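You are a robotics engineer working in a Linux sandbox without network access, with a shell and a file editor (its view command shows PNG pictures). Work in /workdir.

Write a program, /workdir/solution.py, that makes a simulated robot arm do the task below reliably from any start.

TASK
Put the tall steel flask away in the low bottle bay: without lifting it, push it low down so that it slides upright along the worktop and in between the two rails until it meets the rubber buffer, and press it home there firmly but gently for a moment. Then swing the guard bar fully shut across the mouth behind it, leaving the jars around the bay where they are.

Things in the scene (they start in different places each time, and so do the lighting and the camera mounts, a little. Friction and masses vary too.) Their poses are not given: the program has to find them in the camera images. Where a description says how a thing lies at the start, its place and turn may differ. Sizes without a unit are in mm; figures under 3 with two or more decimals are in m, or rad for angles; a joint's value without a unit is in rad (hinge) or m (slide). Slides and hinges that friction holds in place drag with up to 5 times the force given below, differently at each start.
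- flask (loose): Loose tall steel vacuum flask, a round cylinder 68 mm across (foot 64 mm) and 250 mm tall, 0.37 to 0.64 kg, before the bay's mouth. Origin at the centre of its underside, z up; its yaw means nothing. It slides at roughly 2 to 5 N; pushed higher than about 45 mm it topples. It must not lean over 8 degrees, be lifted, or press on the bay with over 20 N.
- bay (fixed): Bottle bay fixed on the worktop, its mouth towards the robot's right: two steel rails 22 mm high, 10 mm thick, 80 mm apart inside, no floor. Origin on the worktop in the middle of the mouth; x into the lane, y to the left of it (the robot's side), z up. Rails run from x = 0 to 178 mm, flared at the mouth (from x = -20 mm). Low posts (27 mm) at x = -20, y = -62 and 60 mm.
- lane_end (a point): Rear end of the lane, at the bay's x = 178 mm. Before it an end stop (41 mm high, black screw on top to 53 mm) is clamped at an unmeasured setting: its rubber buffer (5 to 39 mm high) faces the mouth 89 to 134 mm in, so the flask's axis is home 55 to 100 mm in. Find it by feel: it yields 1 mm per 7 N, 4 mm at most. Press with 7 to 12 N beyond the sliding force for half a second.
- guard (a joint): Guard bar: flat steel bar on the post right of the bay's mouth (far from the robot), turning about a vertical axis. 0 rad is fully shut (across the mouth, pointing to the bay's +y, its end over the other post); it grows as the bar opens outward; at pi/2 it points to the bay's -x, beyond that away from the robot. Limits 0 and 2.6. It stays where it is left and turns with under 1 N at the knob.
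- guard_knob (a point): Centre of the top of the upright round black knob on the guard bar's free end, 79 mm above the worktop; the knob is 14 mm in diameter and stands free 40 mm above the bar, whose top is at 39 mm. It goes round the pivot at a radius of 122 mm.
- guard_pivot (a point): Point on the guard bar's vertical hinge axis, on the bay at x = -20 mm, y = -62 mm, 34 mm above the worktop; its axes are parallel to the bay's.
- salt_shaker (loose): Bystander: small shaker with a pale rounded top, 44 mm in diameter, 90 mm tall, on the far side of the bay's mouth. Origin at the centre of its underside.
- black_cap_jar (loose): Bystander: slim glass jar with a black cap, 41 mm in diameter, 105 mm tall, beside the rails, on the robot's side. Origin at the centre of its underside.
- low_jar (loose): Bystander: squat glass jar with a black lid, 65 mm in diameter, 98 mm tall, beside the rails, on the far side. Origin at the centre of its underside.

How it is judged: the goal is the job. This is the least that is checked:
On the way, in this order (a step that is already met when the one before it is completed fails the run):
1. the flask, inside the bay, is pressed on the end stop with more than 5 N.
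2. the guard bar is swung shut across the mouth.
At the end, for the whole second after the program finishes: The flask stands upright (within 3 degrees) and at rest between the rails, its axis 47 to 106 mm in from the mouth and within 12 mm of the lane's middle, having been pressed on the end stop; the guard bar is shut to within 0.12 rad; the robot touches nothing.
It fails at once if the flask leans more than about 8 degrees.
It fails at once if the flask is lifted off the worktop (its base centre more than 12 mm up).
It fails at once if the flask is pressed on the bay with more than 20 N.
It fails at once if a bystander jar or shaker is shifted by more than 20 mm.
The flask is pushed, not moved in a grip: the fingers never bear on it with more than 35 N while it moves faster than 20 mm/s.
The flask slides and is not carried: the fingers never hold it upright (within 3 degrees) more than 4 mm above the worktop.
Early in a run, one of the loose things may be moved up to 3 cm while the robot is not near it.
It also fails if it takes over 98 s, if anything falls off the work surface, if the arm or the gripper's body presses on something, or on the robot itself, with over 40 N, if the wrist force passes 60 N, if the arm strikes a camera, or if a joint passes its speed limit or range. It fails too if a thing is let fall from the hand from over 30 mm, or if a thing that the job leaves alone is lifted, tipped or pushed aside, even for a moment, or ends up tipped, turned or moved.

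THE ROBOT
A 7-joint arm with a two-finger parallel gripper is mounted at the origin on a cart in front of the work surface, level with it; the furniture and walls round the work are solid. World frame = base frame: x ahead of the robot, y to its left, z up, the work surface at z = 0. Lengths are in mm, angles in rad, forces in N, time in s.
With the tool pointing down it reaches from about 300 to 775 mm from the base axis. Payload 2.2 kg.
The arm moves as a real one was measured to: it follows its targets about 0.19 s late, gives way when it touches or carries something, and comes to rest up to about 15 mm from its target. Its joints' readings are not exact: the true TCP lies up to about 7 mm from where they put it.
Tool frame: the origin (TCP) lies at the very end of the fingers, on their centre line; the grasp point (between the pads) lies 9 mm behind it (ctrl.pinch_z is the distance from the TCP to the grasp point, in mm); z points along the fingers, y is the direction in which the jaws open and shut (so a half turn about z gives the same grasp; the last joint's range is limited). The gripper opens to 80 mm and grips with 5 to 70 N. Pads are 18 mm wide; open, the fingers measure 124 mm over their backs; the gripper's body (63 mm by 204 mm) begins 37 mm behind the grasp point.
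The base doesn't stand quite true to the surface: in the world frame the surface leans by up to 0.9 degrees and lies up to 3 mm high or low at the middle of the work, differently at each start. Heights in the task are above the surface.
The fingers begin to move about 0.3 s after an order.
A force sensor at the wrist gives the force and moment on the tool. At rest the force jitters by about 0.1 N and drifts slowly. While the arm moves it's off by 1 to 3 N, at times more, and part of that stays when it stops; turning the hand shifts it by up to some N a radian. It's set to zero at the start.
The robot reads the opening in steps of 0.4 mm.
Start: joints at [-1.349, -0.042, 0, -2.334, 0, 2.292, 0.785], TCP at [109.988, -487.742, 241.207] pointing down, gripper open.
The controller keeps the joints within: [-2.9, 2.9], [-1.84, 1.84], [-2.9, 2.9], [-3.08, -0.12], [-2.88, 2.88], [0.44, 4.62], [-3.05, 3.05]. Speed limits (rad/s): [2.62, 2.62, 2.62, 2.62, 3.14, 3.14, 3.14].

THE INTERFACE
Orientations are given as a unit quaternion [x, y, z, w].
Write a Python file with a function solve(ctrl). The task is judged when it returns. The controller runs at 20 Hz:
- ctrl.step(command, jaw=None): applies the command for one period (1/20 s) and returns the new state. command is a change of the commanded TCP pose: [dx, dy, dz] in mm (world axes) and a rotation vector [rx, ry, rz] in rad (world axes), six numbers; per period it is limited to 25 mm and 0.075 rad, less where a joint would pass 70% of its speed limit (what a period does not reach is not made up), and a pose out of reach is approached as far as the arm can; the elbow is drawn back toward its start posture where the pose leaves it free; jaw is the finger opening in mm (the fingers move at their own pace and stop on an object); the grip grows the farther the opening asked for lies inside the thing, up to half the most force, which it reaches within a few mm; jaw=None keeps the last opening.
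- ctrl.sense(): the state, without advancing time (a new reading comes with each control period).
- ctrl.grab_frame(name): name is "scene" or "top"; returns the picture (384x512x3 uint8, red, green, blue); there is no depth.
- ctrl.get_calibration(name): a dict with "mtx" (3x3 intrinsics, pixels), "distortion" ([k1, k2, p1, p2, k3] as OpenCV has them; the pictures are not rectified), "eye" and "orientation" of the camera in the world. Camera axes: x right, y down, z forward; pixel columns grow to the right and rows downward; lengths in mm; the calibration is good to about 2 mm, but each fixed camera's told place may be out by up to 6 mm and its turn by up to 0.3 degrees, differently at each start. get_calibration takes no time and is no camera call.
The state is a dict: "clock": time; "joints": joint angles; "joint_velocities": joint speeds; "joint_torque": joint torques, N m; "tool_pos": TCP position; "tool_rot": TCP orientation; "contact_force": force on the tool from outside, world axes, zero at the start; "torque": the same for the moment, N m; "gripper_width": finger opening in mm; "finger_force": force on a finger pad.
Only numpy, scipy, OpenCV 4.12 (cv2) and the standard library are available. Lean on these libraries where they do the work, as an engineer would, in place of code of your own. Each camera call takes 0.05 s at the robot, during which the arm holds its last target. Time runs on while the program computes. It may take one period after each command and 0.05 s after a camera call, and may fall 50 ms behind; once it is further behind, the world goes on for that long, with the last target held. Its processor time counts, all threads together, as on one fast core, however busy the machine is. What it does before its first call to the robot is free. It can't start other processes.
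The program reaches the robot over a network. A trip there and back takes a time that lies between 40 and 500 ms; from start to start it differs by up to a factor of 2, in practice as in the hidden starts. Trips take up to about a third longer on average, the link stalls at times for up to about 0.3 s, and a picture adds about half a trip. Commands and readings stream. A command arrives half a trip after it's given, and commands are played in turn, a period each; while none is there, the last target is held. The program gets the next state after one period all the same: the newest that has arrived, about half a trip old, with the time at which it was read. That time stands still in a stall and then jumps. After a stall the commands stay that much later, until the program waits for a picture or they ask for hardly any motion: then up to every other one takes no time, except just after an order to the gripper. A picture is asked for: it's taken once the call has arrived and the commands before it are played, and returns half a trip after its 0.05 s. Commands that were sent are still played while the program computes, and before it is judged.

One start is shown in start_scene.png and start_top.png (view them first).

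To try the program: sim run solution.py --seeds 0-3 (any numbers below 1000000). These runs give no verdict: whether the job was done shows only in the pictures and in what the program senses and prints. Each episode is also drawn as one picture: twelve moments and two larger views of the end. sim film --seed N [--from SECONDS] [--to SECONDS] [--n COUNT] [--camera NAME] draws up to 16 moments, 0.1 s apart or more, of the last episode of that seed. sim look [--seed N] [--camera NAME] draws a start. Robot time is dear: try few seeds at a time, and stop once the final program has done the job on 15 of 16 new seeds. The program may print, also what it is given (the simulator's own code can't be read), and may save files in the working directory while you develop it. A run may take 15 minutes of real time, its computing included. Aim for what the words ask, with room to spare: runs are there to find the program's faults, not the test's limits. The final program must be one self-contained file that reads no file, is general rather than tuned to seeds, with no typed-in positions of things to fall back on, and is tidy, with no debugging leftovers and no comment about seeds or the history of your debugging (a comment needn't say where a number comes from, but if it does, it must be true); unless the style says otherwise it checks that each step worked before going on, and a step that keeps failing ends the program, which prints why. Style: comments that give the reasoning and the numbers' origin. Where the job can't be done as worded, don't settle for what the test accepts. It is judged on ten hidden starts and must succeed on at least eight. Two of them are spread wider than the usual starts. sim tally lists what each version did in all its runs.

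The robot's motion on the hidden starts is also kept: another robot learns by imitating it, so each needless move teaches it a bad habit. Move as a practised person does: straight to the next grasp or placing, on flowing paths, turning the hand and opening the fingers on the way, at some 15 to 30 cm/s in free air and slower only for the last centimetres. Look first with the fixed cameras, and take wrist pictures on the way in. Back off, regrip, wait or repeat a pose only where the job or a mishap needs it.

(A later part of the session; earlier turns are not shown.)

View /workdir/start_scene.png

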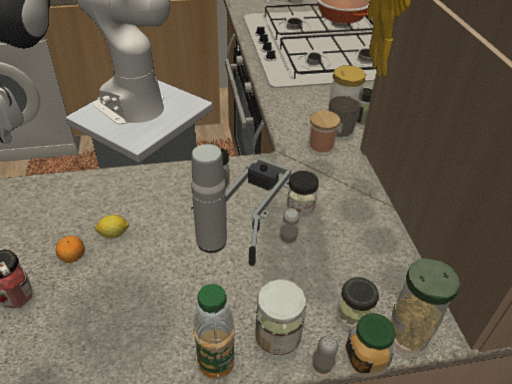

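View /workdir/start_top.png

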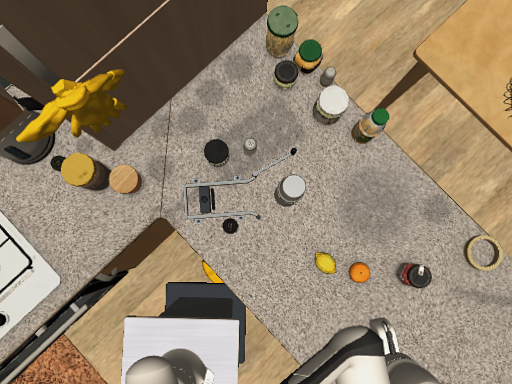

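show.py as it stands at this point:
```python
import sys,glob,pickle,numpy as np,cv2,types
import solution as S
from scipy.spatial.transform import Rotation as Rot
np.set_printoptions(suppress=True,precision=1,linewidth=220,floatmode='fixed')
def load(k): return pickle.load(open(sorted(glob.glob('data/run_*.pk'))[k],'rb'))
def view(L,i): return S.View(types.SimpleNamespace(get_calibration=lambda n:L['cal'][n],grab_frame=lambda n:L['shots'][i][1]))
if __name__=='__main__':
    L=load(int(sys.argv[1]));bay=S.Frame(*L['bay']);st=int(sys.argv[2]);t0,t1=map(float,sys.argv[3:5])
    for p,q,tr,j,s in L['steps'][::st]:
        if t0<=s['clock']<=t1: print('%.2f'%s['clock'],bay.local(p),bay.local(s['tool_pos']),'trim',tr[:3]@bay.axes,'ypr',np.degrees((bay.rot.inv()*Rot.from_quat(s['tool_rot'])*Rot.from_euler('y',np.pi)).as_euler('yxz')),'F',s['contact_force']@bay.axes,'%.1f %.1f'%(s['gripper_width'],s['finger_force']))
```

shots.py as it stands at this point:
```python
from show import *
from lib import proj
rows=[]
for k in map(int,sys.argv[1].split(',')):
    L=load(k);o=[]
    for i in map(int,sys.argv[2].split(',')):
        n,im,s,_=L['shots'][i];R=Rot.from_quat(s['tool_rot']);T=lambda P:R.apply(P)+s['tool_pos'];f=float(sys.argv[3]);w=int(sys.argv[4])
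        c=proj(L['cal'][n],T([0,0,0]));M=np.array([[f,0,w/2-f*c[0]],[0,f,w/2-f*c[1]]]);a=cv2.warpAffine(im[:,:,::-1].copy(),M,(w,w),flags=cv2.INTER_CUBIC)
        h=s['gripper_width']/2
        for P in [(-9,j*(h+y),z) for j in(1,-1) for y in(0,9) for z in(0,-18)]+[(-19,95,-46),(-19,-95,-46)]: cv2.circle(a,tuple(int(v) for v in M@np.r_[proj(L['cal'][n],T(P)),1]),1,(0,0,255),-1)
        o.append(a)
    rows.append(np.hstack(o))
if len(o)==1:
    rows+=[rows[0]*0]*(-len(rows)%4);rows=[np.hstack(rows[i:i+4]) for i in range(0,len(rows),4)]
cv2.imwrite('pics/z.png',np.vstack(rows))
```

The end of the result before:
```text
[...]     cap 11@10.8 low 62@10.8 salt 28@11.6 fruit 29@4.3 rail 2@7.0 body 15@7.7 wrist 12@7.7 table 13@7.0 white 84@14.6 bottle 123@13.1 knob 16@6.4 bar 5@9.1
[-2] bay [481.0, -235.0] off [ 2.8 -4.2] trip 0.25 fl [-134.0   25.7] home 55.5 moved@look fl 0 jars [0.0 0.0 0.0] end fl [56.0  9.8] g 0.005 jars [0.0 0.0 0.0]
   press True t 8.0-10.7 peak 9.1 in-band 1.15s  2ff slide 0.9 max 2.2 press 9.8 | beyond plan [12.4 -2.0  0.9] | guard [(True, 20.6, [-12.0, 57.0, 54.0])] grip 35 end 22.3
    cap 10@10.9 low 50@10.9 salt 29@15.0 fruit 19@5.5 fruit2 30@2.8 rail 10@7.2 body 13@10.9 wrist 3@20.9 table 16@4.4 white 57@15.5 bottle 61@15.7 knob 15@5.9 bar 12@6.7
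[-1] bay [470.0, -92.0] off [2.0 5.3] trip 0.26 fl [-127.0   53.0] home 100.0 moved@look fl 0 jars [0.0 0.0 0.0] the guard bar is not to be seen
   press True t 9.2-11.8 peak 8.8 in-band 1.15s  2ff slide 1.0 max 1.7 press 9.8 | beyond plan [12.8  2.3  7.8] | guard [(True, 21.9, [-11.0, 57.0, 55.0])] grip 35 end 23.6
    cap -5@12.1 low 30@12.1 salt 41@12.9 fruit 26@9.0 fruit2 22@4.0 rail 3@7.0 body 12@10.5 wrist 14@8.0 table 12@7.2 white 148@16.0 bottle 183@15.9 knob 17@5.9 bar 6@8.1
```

```bash
cd /workdir; python3 show.py -1 3 2 99;  python3 shots.py -3,-2,-1 1,2 4 640
```

View /workdir/pics/z.png

View /workdir/pics/film_17_11.png

```text
2.01 [-246.0  113.6  110.0] [-310.8  180.5  162.0] trim [-0.6 -0.7  0.2] ypr [-16.7  -2.9   4.6] F [-1.7  0.5 -0.8] 31.8 0.0
2.16 [-228.5  100.7   94.0] [-283.7  157.5  144.6] trim [-0.8 -0.9  0.2] ypr [-24.5  -2.7  -3.4] F [-2.0  0.6 -1.2] 31.8 0.0
2.31 [-218.3   94.7   83.0] [-258.7  135.2  125.2] trim [-1.1 -1.1  0.2] ypr [-32.6  -1.2 -11.6] F [-2.7  1.2 -1.6] 31.8 0.0
2.46 [-215.0   93.2   78.8] [-238.9  117.9  104.1] trim [-1.3 -1.4  0.2] ypr [-38.6   0.8 -17.5] F [-2.5  1.4 -2.4] 31.8 0.0
2.62 [-215.0   93.2   78.8] [-223.1  107.7   87.1] trim [-1.5 -2.0  0.4] ypr [-42.0   2.5 -19.6] F [-2.0  2.2 -2.9] 31.8 0.0
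3.13 [-213.9   92.3   74.7] [-215.2   98.8   79.8] trim [-1.7 -2.8  0.7] ypr [-43.3   3.1 -20.3] F [-2.1  2.3 -2.6] 31.8 0.0
3.28 [-211.0   89.9   64.3] [-215.3   98.7   79.9] trim [-1.9 -3.6  0.8] ypr [-43.3   3.1 -20.3] F [-2.2  2.3 -2.7] 31.8 0.0
3.43 [-203.5   84.8   45.8] [-215.1   98.4   79.7] trim [-2.1 -4.4  0.9] ypr [-43.3   3.1 -20.3] F [-2.1  2.2 -2.3] 31.8 0.0
3.58 [-192.8   79.1   33.5] [-214.0   97.0   76.3] trim [-2.2 -5.1  1.1] ypr [-43.3   3.1 -20.6] F [-2.6  2.4 -1.6] 31.8 0.0
3.73 [-181.6   74.4   29.4] [-210.0   93.6   65.1] trim [-2.3 -5.6  1.2] ypr [-43.1   3.2 -21.1] F [-2.0  2.8 -1.9] 31.8 0.0
3.88 [-172.9   70.9   28.9] [-201.5   88.3   49.4] trim [-2.5 -5.9  1.2] ypr [-43.1   3.6 -21.5] F [-1.9  2.6 -3.0] 31.8 0.0
4.03 [-166.2   68.4   28.8] [-188.9   81.1   35.5] trim [-2.9 -6.2  1.0] ypr [-43.4   3.9 -21.5] F [-1.9  2.0 -2.9] 31.8 0.0
4.17 [-160.0   65.8   28.8] [-179.4   74.7   31.0] trim [-3.1 -6.4  0.7] ypr [-43.5   3.8 -21.4] F [-2.0  2.5 -3.3] 31.8 0.0
4.33 [-153.7   62.1   28.8] [-173.1   68.3   31.5] trim [-3.1 -6.4  0.4] ypr [-43.7   3.4 -21.2] F [-2.3  2.2 -3.0] 31.8 0.0
4.48 [-145.8   57.7   28.8] [-168.7   64.0   32.2] trim [-2.9 -5.9 -0.0] ypr [-43.7   3.1 -21.2] F [-1.9  2.2 -2.3] 31.8 0.0
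4.63 [-135.7   52.0   28.9] [-163.7   61.2   32.1] trim [-2.6 -5.2 -0.5] ypr [-43.7   3.0 -21.0] F [-3.1  3.5 -1.7] 31.8 0.7
4.78 [-124.6   46.0   28.9] [-159.0   58.8   32.0] trim [-2.2 -4.4 -1.0] ypr [-43.7   2.9 -20.7] F [-3.0  3.7 -1.7] 31.8 0.7
4.93 [-113.4   40.2   28.9] [-150.8   55.0   32.0] trim [-1.9 -3.8 -1.5] ypr [-43.6   3.1 -20.4] F [-3.6  3.1 -1.8] 31.8 0.7
5.08 [-102.0   34.6   28.9] [-140.1   49.5   31.8] trim [-1.6 -3.2 -1.9] ypr [-43.5   3.6 -20.2] F [-4.1  3.6 -1.6] 31.8 0.6
5.22 [-90.5  29.2  28.9] [-128.7   43.8   31.7] trim [-1.3 -2.8 -2.2] ypr [-43.3   4.2 -19.9] F [-2.9  2.7 -1.8] 31.8 0.7
5.38 [-79.0  24.3  29.0] [-116.6   38.4   31.4] trim [-1.1 -2.4 -2.6] ypr [-43.1   5.0 -19.7] F [-3.1  3.0 -1.2] 31.8 0.7
5.53 [-68.0  20.0  29.0] [-104.3   33.6   31.2] trim [-1.0 -2.1 -2.9] ypr [-43.0   5.9 -19.4] F [-3.0  2.5 -0.7] 31.8 0.8
5.68 [-58.3  16.8  29.0] [-92.4  29.7  31.0] trim [-0.9 -1.9 -3.1] ypr [-42.8   6.8 -19.3] F [-3.9  2.5 -1.8] 31.8 0.8
5.83 [-49.8  14.6  29.0] [-81.1  26.6  30.8] trim [-0.9 -1.9 -3.4] ypr [-42.7   7.8 -19.1] F [-4.1  2.4 -1.7] 31.8 0.8
5.98 [-41.7  13.1  29.1] [-69.1  23.7  30.5] trim [-1.0 -2.1 -3.6] ypr [-42.5   8.8 -18.9] F [-3.6  2.5 -1.5] 31.8 0.8
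6.13 [-33.6  12.8  29.3] [-59.4  21.5  30.3] trim [-1.2 -2.6 -3.8] ypr [-42.4   9.8 -18.8] F [-3.4  2.0 -1.6] 31.8 0.8
6.28 [-26.4  16.2  30.9] [-51.7  19.4  30.0] trim [-1.3 -3.2 -4.0] ypr [-42.3  10.6 -18.8] F [-3.8  2.3 -1.2] 31.8 0.8
6.42 [-20.3  21.4  32.7] [-44.2  17.2  29.6] trim [-1.5 -3.7 -4.1] ypr [-42.2  11.4 -18.8] F [-3.6  2.1 -1.4] 31.8 0.8
6.58 [-15.0  27.3  34.6] [-36.8  16.0  29.8] trim [-1.6 -4.3 -4.2] ypr [-42.2  11.9 -18.6] F [-3.2  2.1 -1.9] 33.8 0.4
6.73 [-8.3 31.6 35.7] [-30.4  16.0  30.2] trim [-1.5 -4.7 -4.3] ypr [-42.4  12.2 -18.1] F [-3.0  1.2 -1.2] 40.5 0.6
6.88 [-1.6 35.0 36.3] [-25.5  18.5  29.2] trim [-1.4 -4.9 -4.2] ypr [-42.5  12.5 -17.9] F [-3.8  1.1 -0.5] 47.2 0.7
7.03 [ 1.5 37.4 36.1] [-19.9  21.9  28.1] trim [-1.4 -5.1 -3.8] ypr [-42.7  12.9 -18.0] F [-3.6  1.4 -0.9] 52.7 0.8
7.18 [ 4.2 39.8 35.8] [-13.1  25.3  28.3] trim [-1.6 -5.1 -3.1] ypr [-42.8  13.2 -18.0] F [-3.7  1.9 -1.1] 59.7 0.7
7.33 [ 6.5 42.2 35.1] [-7.5 27.7 29.1] trim [-2.0 -4.9 -2.1] ypr [-42.7  12.8 -16.9] F [-3.6  1.4 -2.7] 66.0 0.6
7.48 [ 8.7 43.7 34.2] [-2.2 29.8 29.3] trim [-2.4 -4.3 -1.1] ypr [-42.8  11.7 -14.8] F [-3.4  1.3 -3.1] 71.5 0.6
7.62 [10.7 45.2 33.4] [ 0.7 31.8 28.9] trim [-2.6 -3.7  0.0] ypr [-42.7  10.5 -12.4] F [-3.6  1.0 -2.9] 75.8 0.6
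7.78 [12.6 46.5 32.6] [ 2.4 33.7 28.6] trim [-2.6 -2.8  1.2] ypr [-42.5   9.2  -9.8] F [-4.0  0.2 -3.1] 77.8 0.6
7.93 [14.1 47.7 31.7] [ 4.1 35.6 28.2] trim [-2.5 -2.0  2.4] ypr [-42.2   7.9  -7.3] F [-3.5  0.8 -3.5] 77.8 0.6
8.07 [15.5 48.8 30.9] [ 5.9 37.5 28.0] trim [-2.2 -1.1  3.5] ypr [-42.0   6.9  -5.0] F [-3.8  0.4 -3.5] 77.8 0.5
8.22 [16.9 49.8 30.1] [ 7.8 39.4 27.8] trim [-1.9 -0.2  4.6] ypr [-41.7   5.8  -2.7] F [-3.7  0.2 -3.0] 77.8 0.5
8.38 [18.3 50.3 29.2] [ 9.6 41.4 27.6] trim [-1.5  0.6  5.5] ypr [-41.4   4.6  -0.2] F [-3.8  0.5 -2.9] 77.8 0.5
8.53 [19.9 49.5 28.4] [11.2 43.1 27.3] trim [-1.2  1.3  6.4] ypr [-41.1   3.5   2.3] F [-3.7  0.4 -3.5] 77.8 0.5
8.68 [21.5 48.3 27.6] [13.2 45.0 27.3] trim [-0.9  1.9  7.1] ypr [-41.1   2.5   4.7] F [-3.7  0.2 -3.1] 77.8 0.4
8.82 [23.3 47.1 26.8] [15.4 47.2 27.5] trim [-0.6  2.4  7.7] ypr [-41.1   1.4   7.4] F [-4.0 -0.4 -3.0] 77.8 0.4
8.97 [25.1 45.7 25.9] [17.8 49.3 27.9] trim [-0.5  2.7  8.1] ypr [-41.1   0.4  10.1] F [-3.9 -0.3 -3.4] 77.8 0.6
9.13 [26.6 44.5 25.3] [20.0 50.1 28.8] trim [-0.6  2.8  8.3] ypr [-41.2  -0.7  13.1] F [-4.2 -0.6 -3.1] 77.8 0.5
9.28 [30.1 44.1 25.1] [21.8 49.9 30.2] trim [-0.7  2.8  8.3] ypr [-41.2  -1.8  15.9] F [-3.6 -0.8 -3.2] 77.8 0.5
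9.43 [34.6 44.1 25.1] [23.3 49.4 31.6] trim [-0.7  2.8  8.3] ypr [-41.2  -2.9  18.5] F [-3.4 -0.5 -3.4] 77.8 0.5
9.58 [39.0 44.1 25.1] [25.1 48.6 32.7] trim [-0.7  2.8  8.3] ypr [-41.1  -3.7  20.5] F [-3.9 -1.0 -3.2] 77.8 0.5
9.73 [42.9 44.1 25.1] [28.3 48.5 32.8] trim [-0.7  2.8  8.3] ypr [-41.1  -3.9  21.1] F [-3.4 -0.9 -3.2] 77.8 0.5
9.88 [47.2 44.1 25.1] [32.4 48.6 32.7] trim [-0.7  2.8  8.3] ypr [-41.1  -3.9  21.7] F [-3.9 -0.5 -3.0] 77.8 0.5
10.03 [51.1 44.1 25.1] [35.9 48.8 32.7] trim [-0.7  2.8  8.3] ypr [-41.1  -3.8  22.1] F [-3.4 -0.9 -3.1] 77.8 0.5
10.18 [55.4 44.1 25.1] [39.3 48.9 32.7] trim [-0.7  2.8  8.3] ypr [-41.1  -3.8  22.6] F [-3.8 -1.2 -2.7] 77.8 0.5
10.32 [59.4 44.1 25.1] [42.9 48.8 32.8] trim [-0.7  2.8  8.3] ypr [-41.2  -3.8  22.8] F [-3.6 -1.1 -3.6] 77.8 0.5
10.48 [63.6 44.1 25.1] [47.1 48.6 32.9] trim [-0.7  2.8  8.3] ypr [-41.3  -3.8  22.9] F [-5.8 -1.3 -2.4] 77.8 2.0
10.63 [65.8 44.1 25.1] [47.5 48.5 32.7] trim [-0.7  2.8  8.3] ypr [-41.4  -3.8  22.6] F [-7.2 -0.6 -1.6] 77.8 2.3
10.78 [67.5 44.1 25.1] [48.2 48.3 32.7] trim [-0.7  2.8  8.3] ypr [-41.5  -3.8  22.4] F [-9.3 -0.9 -1.2] 77.8 3.2
10.93 [68.5 44.1 25.1] [48.7 48.0 32.7] trim [-0.7  2.8  8.3] ypr [-41.6  -3.7  22.1] F [-10.3  -0.6   0.3] 77.8 3.8
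11.08 [69.4 44.1 25.1] [49.0 47.7 32.7] trim [-0.7  2.8  8.3] ypr [-41.6  -3.7  22.0] F [-11.1  -0.6   0.2] 77.8 4.1
11.23 [70.1 44.1 25.1] [49.3 47.4 32.7] trim [-0.7  2.8  8.3] ypr [-41.6  -3.7  21.9] F [-11.4  -0.7   0.2] 77.8 4.3
11.38 [70.7 44.1 25.1] [49.5 47.1 32.8] trim [-0.7  2.8  8.3] ypr [-41.6  -3.6  21.8] F [-11.6  -0.8   0.2] 77.8 4.5
11.53 [71.1 44.1 25.1] [49.6 46.8 32.8] trim [-0.7  2.8  8.3] ypr [-41.5  -3.6  21.7] F [-12.0  -0.9   0.1] 77.8 4.6
11.68 [71.5 44.1 25.1] [49.7 46.6 32.9] trim [-0.7  2.8  8.3] ypr [-41.5  -3.6  21.6] F [-12.0  -0.9   0.1] 77.8 4.7
11.82 [66.3 44.7 27.0] [49.9 46.4 32.9] trim [-0.7  2.8  8.3] ypr [-41.5  -3.6  21.5] F [-12.3  -1.0   0.2] 77.8 4.8
11.97 [49.8 46.4 32.9] [50.0 46.2 32.9] trim [-0.7  2.8  8.3] ypr [-41.4  -3.5  21.5] F [-12.4  -0.9   0.3] 77.8 4.8
12.12 [44.8 46.2 35.0] [49.8 46.0 33.0] trim [-0.7  2.8  8.3] ypr [-41.4  -3.5  21.4] F [-9.8 -1.3 -0.1] 77.8 3.7
12.28 [33.9 43.5 46.6] [47.7 46.0 33.1] trim [-0.7  2.8  8.3] ypr [-41.2  -3.7  21.5] F [-3.6 -1.3 -2.9] 77.8 0.5
12.43 [16.9 34.4 65.5] [46.2 47.4 33.9] trim [-0.7  2.8  8.3] ypr [-41.5  -3.7  21.8] F [-2.3 -0.9 -2.5] 77.8 0.0
12.58 [-7.5 17.0 85.3] [41.4 47.9 38.1] trim [-0.7  2.8  8.3] ypr [-41.8  -3.7  21.7] F [-2.2 -0.8 -3.2] 77.8 0.0
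12.72 [-33.9  -4.2  99.5] [31.4 43.7 49.8] trim [-0.7  2.8  8.3] ypr [-41.9  -3.9  21.9] F [-2.3 -0.2 -3.3] 77.8 0.0
12.88 [-61.3 -27.4 108.0] [11.7 31.0 71.5] trim [-0.7  2.7  8.2] ypr [-41.6  -4.6  22.5] F [-1.9 -0.8 -2.2] 77.8 0.0
13.03 [-88.9 -51.6 110.4] [-15.5  12.7  92.4] trim [-0.7  2.7  8.2] ypr [-39.9  -5.1  23.6] F [-3.7 -0.8 -1.8] 77.8 0.0
13.18 [-115.3  -75.3  104.5] [-45.3  -7.5 107.9] trim [-0.7  2.5  8.0] ypr [-35.7  -5.3  26.4] F [-2.6 -1.4 -1.5] 74.3 0.0
13.32 [-132.1  -90.6   89.1] [-72.6 -25.9 119.2] trim [-0.5  2.3  7.8] ypr [-30.2  -4.9  30.5] F [-2.1 -1.4 -1.2] 64.8 0.0
13.48 [-136.8  -94.9   72.8] [-101.0  -47.6  124.0] trim [-0.2  2.0  7.2] ypr [-23.0  -3.3  36.3] F [-2.9 -1.1  0.1] 52.3 0.0
13.63 [-137.3  -95.4   62.2] [-122.0  -68.7  115.8] trim [0.2 1.7 6.6] ypr [-15.9  -1.3  41.4] F [-1.8 -1.7  0.3] 41.3 0.0
13.78 [-137.3  -95.4   57.0] [-129.5  -80.0   98.4] trim [0.6 1.4 6.1] ypr [-12.6   0.1  44.1] F [ 0.1 -1.7 -0.0] 40.1 0.0
13.93 [-137.3  -95.4   57.0] [-131.4  -83.9   79.1] trim [0.8 0.8 6.3] ypr [-12.0   0.6  44.8] F [-0.0 -1.7 -0.8] 40.1 0.0
14.07 [-137.3  -95.4   57.0] [-132.9  -85.1   67.0] trim [ 0.2 -0.5  6.7] ypr [-12.0   0.8  44.8] F [-0.6 -1.4 -0.4] 40.1 0.0
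14.23 [-137.3  -95.4   57.0] [-133.8  -86.3   63.1] trim [-0.4 -2.1  6.8] ypr [-11.9   0.8  44.7] F [-0.4 -1.5 -0.5] 40.1 0.0
14.38 [-137.3  -95.4   57.0] [-134.2  -88.2   64.1] trim [-0.9 -3.5  6.9] ypr [-11.7   0.7  44.8] F [-0.8 -1.4 -0.6] 40.1 0.0
14.53 [-137.3  -95.4   57.0] [-134.6  -90.2   65.0] trim [-1.4 -4.6  6.7] ypr [-11.3   0.6  45.2] F [-0.9 -1.7 -0.1] 40.1 0.0
14.68 [-137.3  -95.4   57.0] [-135.0  -91.6   65.2] trim [-1.8 -5.3  5.7] ypr [-10.9   0.5  45.6] F [-0.3 -1.3  0.2] 40.1 0.0
14.82 [-137.3  -95.4   57.0] [-135.6  -92.9   65.4] trim [-2.2 -5.9  4.3] ypr [-10.6   0.4  46.0] F [-0.2 -1.3 -0.3] 40.1 0.0
14.98 [-137.3  -95.4   57.0] [-136.2  -94.0   65.5] trim [-2.5 -6.3  2.9] ypr [-10.2   0.2  46.5] F [-0.3 -1.5 -0.2] 40.1 0.0
15.12 [-137.3  -95.4   57.0] [-136.7  -94.9   65.1] trim [-2.6 -6.4  1.5] ypr [-10.0   0.1  46.8] F [-0.5 -1.5 -0.0] 40.1 0.0
15.28 [-137.3  -95.4   57.0] [-137.1  -95.5   63.7] trim [-2.7 -6.5  0.3] ypr [-9.7  0.1 47.2] F [-0.4 -1.4 -0.1] 40.1 0.0
15.43 [-137.3  -95.4   57.0] [-137.4  -95.7   62.1] trim [-2.7 -6.5 -0.7] ypr [-9.6  0.1 47.4] F [-0.3 -1.4 -0.2] 40.1 0.0
15.57 [-137.3  -95.4   57.0] [-137.6  -95.9   60.6] trim [-2.7 -6.4 -1.5] ypr [-9.5  0.1 47.6] F [-0.2 -1.5 -0.3] 40.1 0.0
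15.73 [-137.3  -95.4   57.0] [-137.8  -95.9   59.3] trim [-2.7 -6.3 -2.0] ypr [-9.4  0.1 47.7] F [-0.5 -1.8  0.1] 40.1 0.0
15.88 [-137.3  -95.4   57.0] [-138.0  -95.9   58.4] trim [-2.6 -6.3 -2.3] ypr [-9.4  0.1 47.8] F [-0.7 -1.5  0.2] 35.4 0.0
16.03 [-137.3  -95.4   57.0] [-138.1  -95.9   57.7] trim [-2.5 -6.2 -2.5] ypr [-9.3  0.2 47.9] F [-0.2 -1.5 -0.1] 20.8 0.0
16.18 [-137.8  -93.8   57.0] [-136.8  -96.5   57.5] trim [-2.4 -6.1 -2.6] ypr [-9.2  0.2 48.1] F [ 0.4 -1.9  1.7] 13.4 35.0
16.32 [-139.6  -85.9   57.0] [-136.8  -96.5   57.5] trim [-2.5 -5.9 -2.7] ypr [-9.2  0.2 48.1] F [ 0.4 -1.6  1.8] 13.4 35.0
16.48 [-141.9  -66.2   57.0] [-136.9  -96.5   57.5] trim [-2.6 -5.7 -2.8] ypr [-9.2  0.2 48.1] F [ 1.1 -1.7  1.8] 13.4 35.0
16.62 [-140.4  -42.5   57.0] [-137.0  -96.4   57.4] trim [-2.7 -5.6 -2.9] ypr [-9.2  0.2 47.9] F [ 2.4 -2.6  3.1] 13.4 35.0
16.77 [-134.4  -19.6   57.0] [-137.9  -92.2   57.2] trim [-2.7 -5.5 -2.9] ypr [-9.8 -0.0 46.1] F [ 2.9 -2.9  6.2] 13.4 35.0
16.93 [-124.1    1.7   57.0] [-140.1  -78.0   57.1] trim [-2.7 -5.5 -2.9] ypr [-10.5  -0.3  41.5] F [ 1.9 -5.9  5.4] 13.4 35.0
17.08 [-109.8   20.6   57.0] [-140.5  -60.0   56.8] trim [-2.8 -5.4 -2.9] ypr [-11.2  -0.6  36.1] F [-1.1 -6.4  4.9] 13.4 35.0
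17.23 [-92.2  36.4  57.0] [-137.9  -40.1   56.6] trim [-2.9 -5.3 -2.9] ypr [-12.2  -0.8  31.2] F [-1.8 -5.8  4.7] 13.4 34.9
17.38 [-72.2  48.3  57.0] [-131.1  -18.8   56.4] trim [-3.1 -5.2 -2.9] ypr [-13.2  -0.8  26.1] F [-4.4 -4.4  4.9] 13.4 34.9
17.53 [-55.3  54.8  57.0] [-119.3    2.2   56.1] trim [-3.3 -5.0 -2.8] ypr [-14.3  -0.8  21.0] F [-5.8 -4.0  4.7] 13.4 34.9
17.68 [-42.6  57.9  57.0] [-104.0   20.3   55.9] trim [-3.5 -4.8 -2.7] ypr [-15.5  -0.7  16.2] F [-8.8 -1.4  5.3] 13.4 35.0
17.82 [-33.4  59.3  57.0] [-87.1  34.3  55.8] trim [-3.6 -4.5 -2.7] ypr [-16.6  -0.6  12.3] F [-8.0  0.8  5.3] 13.4 35.0
17.98 [-25.9  59.8  57.0] [-69.8  44.4  55.6] trim [-3.8 -4.0 -2.5] ypr [-17.5  -0.5   8.9] F [-7.9  1.7  4.1] 13.4 35.0
18.13 [-20.0  60.0  57.0] [-57.9  49.3  55.6] trim [-4.0 -3.5 -2.4] ypr [-18.1  -0.4   6.7] F [-7.5  1.8  3.9] 13.4 35.0
18.27 [-22.8  60.0  57.0] [-50.1  51.9  55.5] trim [-4.0 -3.3 -2.3] ypr [-18.6  -0.3   5.1] F [-7.1  2.5  4.1] 13.4 35.0
18.43 [-21.7  60.0  57.0] [-43.2  53.6  55.5] trim [-4.0 -3.3 -2.3] ypr [-19.0  -0.2   3.7] F [-7.3  2.5  3.6] 13.4 35.1
18.57 [-18.7  60.0  57.0] [-40.7  54.2  55.5] trim [-4.0 -3.3 -2.3] ypr [-19.1  -0.2   3.2] F [-6.6  1.4  3.0] 13.4 35.1
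18.73 [-16.8  60.0  57.0] [-40.6  54.2  55.5] trim [-4.0 -3.3 -2.3] ypr [-19.2  -0.2   3.1] F [-6.7  1.5  3.4] 13.4 35.1
18.88 [-15.5  60.0  57.0] [-40.1  54.3  55.5] trim [-4.0 -3.3 -2.3] ypr [-19.2  -0.2   3.0] F [-7.1  1.9  3.9] 13.4 35.1
19.02 [-14.2  60.0  57.0] [-38.4  54.6  55.5] trim [-4.0 -3.3 -2.3] ypr [-19.2  -0.2   3.0] F [-7.0  2.5  3.8] 13.4 35.1
19.18 [-12.4  60.0  57.0] [-36.8  54.9  55.5] trim [-4.0 -3.3 -2.3] ypr [-19.3  -0.1   2.9] F [-6.8  2.1  3.9] 13.4 35.1
19.32 [-10.7  60.0  57.0] [-35.7  55.1  55.5] trim [-4.0 -3.3 -2.3] ypr [-19.3  -0.1   2.9] F [-6.2  1.6  3.5] 13.4 35.1
19.48 [-9.2 60.0 57.0] [-34.4  55.4  55.5] trim [-4.0 -3.3 -2.3] ypr [-19.3  -0.1   2.9] F [-6.8  2.6  3.8] 13.4 35.1
19.63 [-7.9 60.0 57.0] [-32.5  55.6  55.5] trim [-4.0 -3.3 -2.3] ypr [-19.4  -0.1   2.9] F [-6.8  2.2  3.4] 13.4 35.1
19.77 [-6.5 60.0 57.0] [-30.8  55.9  55.5] trim [-4.0 -3.3 -2.3] ypr [-19.4  -0.1   2.9] F [-7.0  2.6  3.9] 13.4 35.1
19.93 [-5.0 60.0 57.0] [-29.1  56.1  55.5] trim [-4.0 -3.3 -2.3] ypr [-19.4  -0.0   3.0] F [-7.3  2.7  3.9] 13.4 35.1
20.07 [-3.6 60.0 57.0] [-27.8  56.3  55.5] trim [-4.0 -3.3 -2.3] ypr [-19.4  -0.0   3.0] F [-7.0  2.9  3.9] 13.4 35.1
20.23 [-2.1 60.0 57.0] [-26.3  56.4  55.4] trim [-4.0 -3.3 -2.3] ypr [-19.4  -0.0   3.0] F [-6.8  3.0  4.2] 13.4 35.1
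20.38 [-0.4 60.0 57.0] [-24.7  56.6  55.4] trim [-4.0 -3.3 -2.3] ypr [-19.4   0.0   3.0] F [-7.2  3.2  4.4] 13.4 35.1
20.52 [ 1.1 60.0 57.0] [-23.2  56.7  55.4] trim [-4.0 -3.3 -2.3] ypr [-19.4   0.0   3.0] F [-6.9  3.2  4.2] 13.4 35.1
20.68 [ 2.5 60.0 57.0] [-21.6  56.8  55.4] trim [-4.0 -3.3 -2.3] ypr [-19.4   0.0   3.0] F [-6.6  3.4  4.1] 13.4 35.1
20.83 [ 4.2 60.0 57.0] [-19.8  56.9  55.4] trim [-4.0 -3.3 -2.3] ypr [-19.4   0.0   3.0] F [-6.7  3.3  4.4] 13.4 35.1
20.98 [ 5.8 60.0 57.0] [-18.1  57.0  55.4] trim [-4.0 -3.3 -2.3] ypr [-19.4   0.1   3.0] F [-6.6  3.5  4.5] 13.4 35.1
21.13 [ 7.5 60.0 57.0] [-16.5  57.1  55.4] trim [-4.0 -3.3 -2.3] ypr [-19.4   0.1   3.0] F [-6.5  3.6  4.4] 13.4 35.1
21.27 [ 9.3 60.0 57.0] [-14.9  57.1  55.4] trim [-4.0 -3.3 -2.3] ypr [-19.5   0.1   3.0] F [-6.6  3.1  4.6] 13.4 35.1
21.43 [10.8 60.0 57.0] [-13.1  57.1  55.4] trim [-4.0 -3.3 -2.3] ypr [-19.5   0.1   3.0] F [-6.5  3.2  4.6] 13.4 35.1
21.58 [12.4 60.0 57.0] [-11.2  57.1  55.4] trim [-4.0 -3.3 -2.3] ypr [-19.5   0.1   3.0] F [-6.5  3.4  4.2] 13.4 35.1
21.73 [13.7 60.0 57.0] [-10.6  57.1  55.4] trim [-4.0 -3.3 -2.3] ypr [-19.4   0.0   3.0] F [-7.6  3.7  4.5] 13.4 35.1
21.88 [14.6 60.0 57.0] [-10.6  57.1  55.4] trim [-4.0 -3.3 -2.3] ypr [-19.3  -0.0   3.0] F [-8.2  3.7  4.4] 13.4 35.1
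22.03 [ 2.1 58.5 56.2] [-10.6  57.1  55.4] trim [-4.0 -3.3 -2.3] ypr [-19.3  -0.1   2.9] F [-9.0  3.8  4.3] 13.4 35.1
22.18 [-10.6  57.1  55.4] [-10.5  57.1  55.4] trim [-4.0 -3.3 -2.3] ypr [-19.2  -0.1   2.9] F [-9.6  3.7  4.4] 13.4 35.1
22.33 [-10.6  57.1  55.4] [-10.7  57.1  55.3] trim [-4.0 -3.3 -2.3] ypr [-19.2  -0.1   2.9] F [-5.5  2.2  4.3] 13.4 35.0
22.48 [-10.6  57.1  55.4] [-11.9  57.0  55.4] trim [-4.0 -3.3 -2.3] ypr [-19.1  -0.1   2.7] F [-0.5  0.8  1.2] 14.1 2.1
22.62 [-10.7  57.1  57.8] [-12.5  57.3  55.0] trim [-4.0 -3.3 -2.3] ypr [-19.1  -0.1   2.7] F [-1.5  0.6 -0.9] 26.3 0.0
22.78 [-12.7  57.4  70.3] [-12.5  57.5  54.7] trim [-4.0 -3.3 -2.3] ypr [-19.2  -0.1   2.7] F [-1.3  0.6 -0.7] 38.9 0.0
22.93 [-23.6  59.5  91.0] [-12.5  57.5  54.6] trim [-3.9 -3.3 -2.3] ypr [-19.2  -0.1   2.7] F [-1.4  0.5 -0.6] 40.1 0.0
23.07 [-46.8  64.2 106.8] [-13.0  56.5  55.3] trim [-3.6 -3.4 -2.2] ypr [-19.1  -0.2   2.7] F [-1.3  0.7 -1.3] 40.1 0.0
23.23 [-65.6  68.1 112.4] [-17.5  55.0  63.7] trim [-3.2 -3.2 -2.1] ypr [-19.2  -0.3   3.2] F [-0.5  0.7 -2.0] 40.1 0.0
23.38 [-73.6  69.7 113.8] [-32.2  54.9  82.0] trim [-2.6 -3.0 -1.9] ypr [-19.3  -0.5   3.2] F [-0.9  0.0 -1.2] 40.1 0.0
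23.53 [-75.0  70.0 114.0] [-55.1  58.2  99.4] trim [-2.1 -2.7 -1.4] ypr [-19.3  -0.6   2.1] F [-0.8  0.3 -0.7] 40.1 0.0
```

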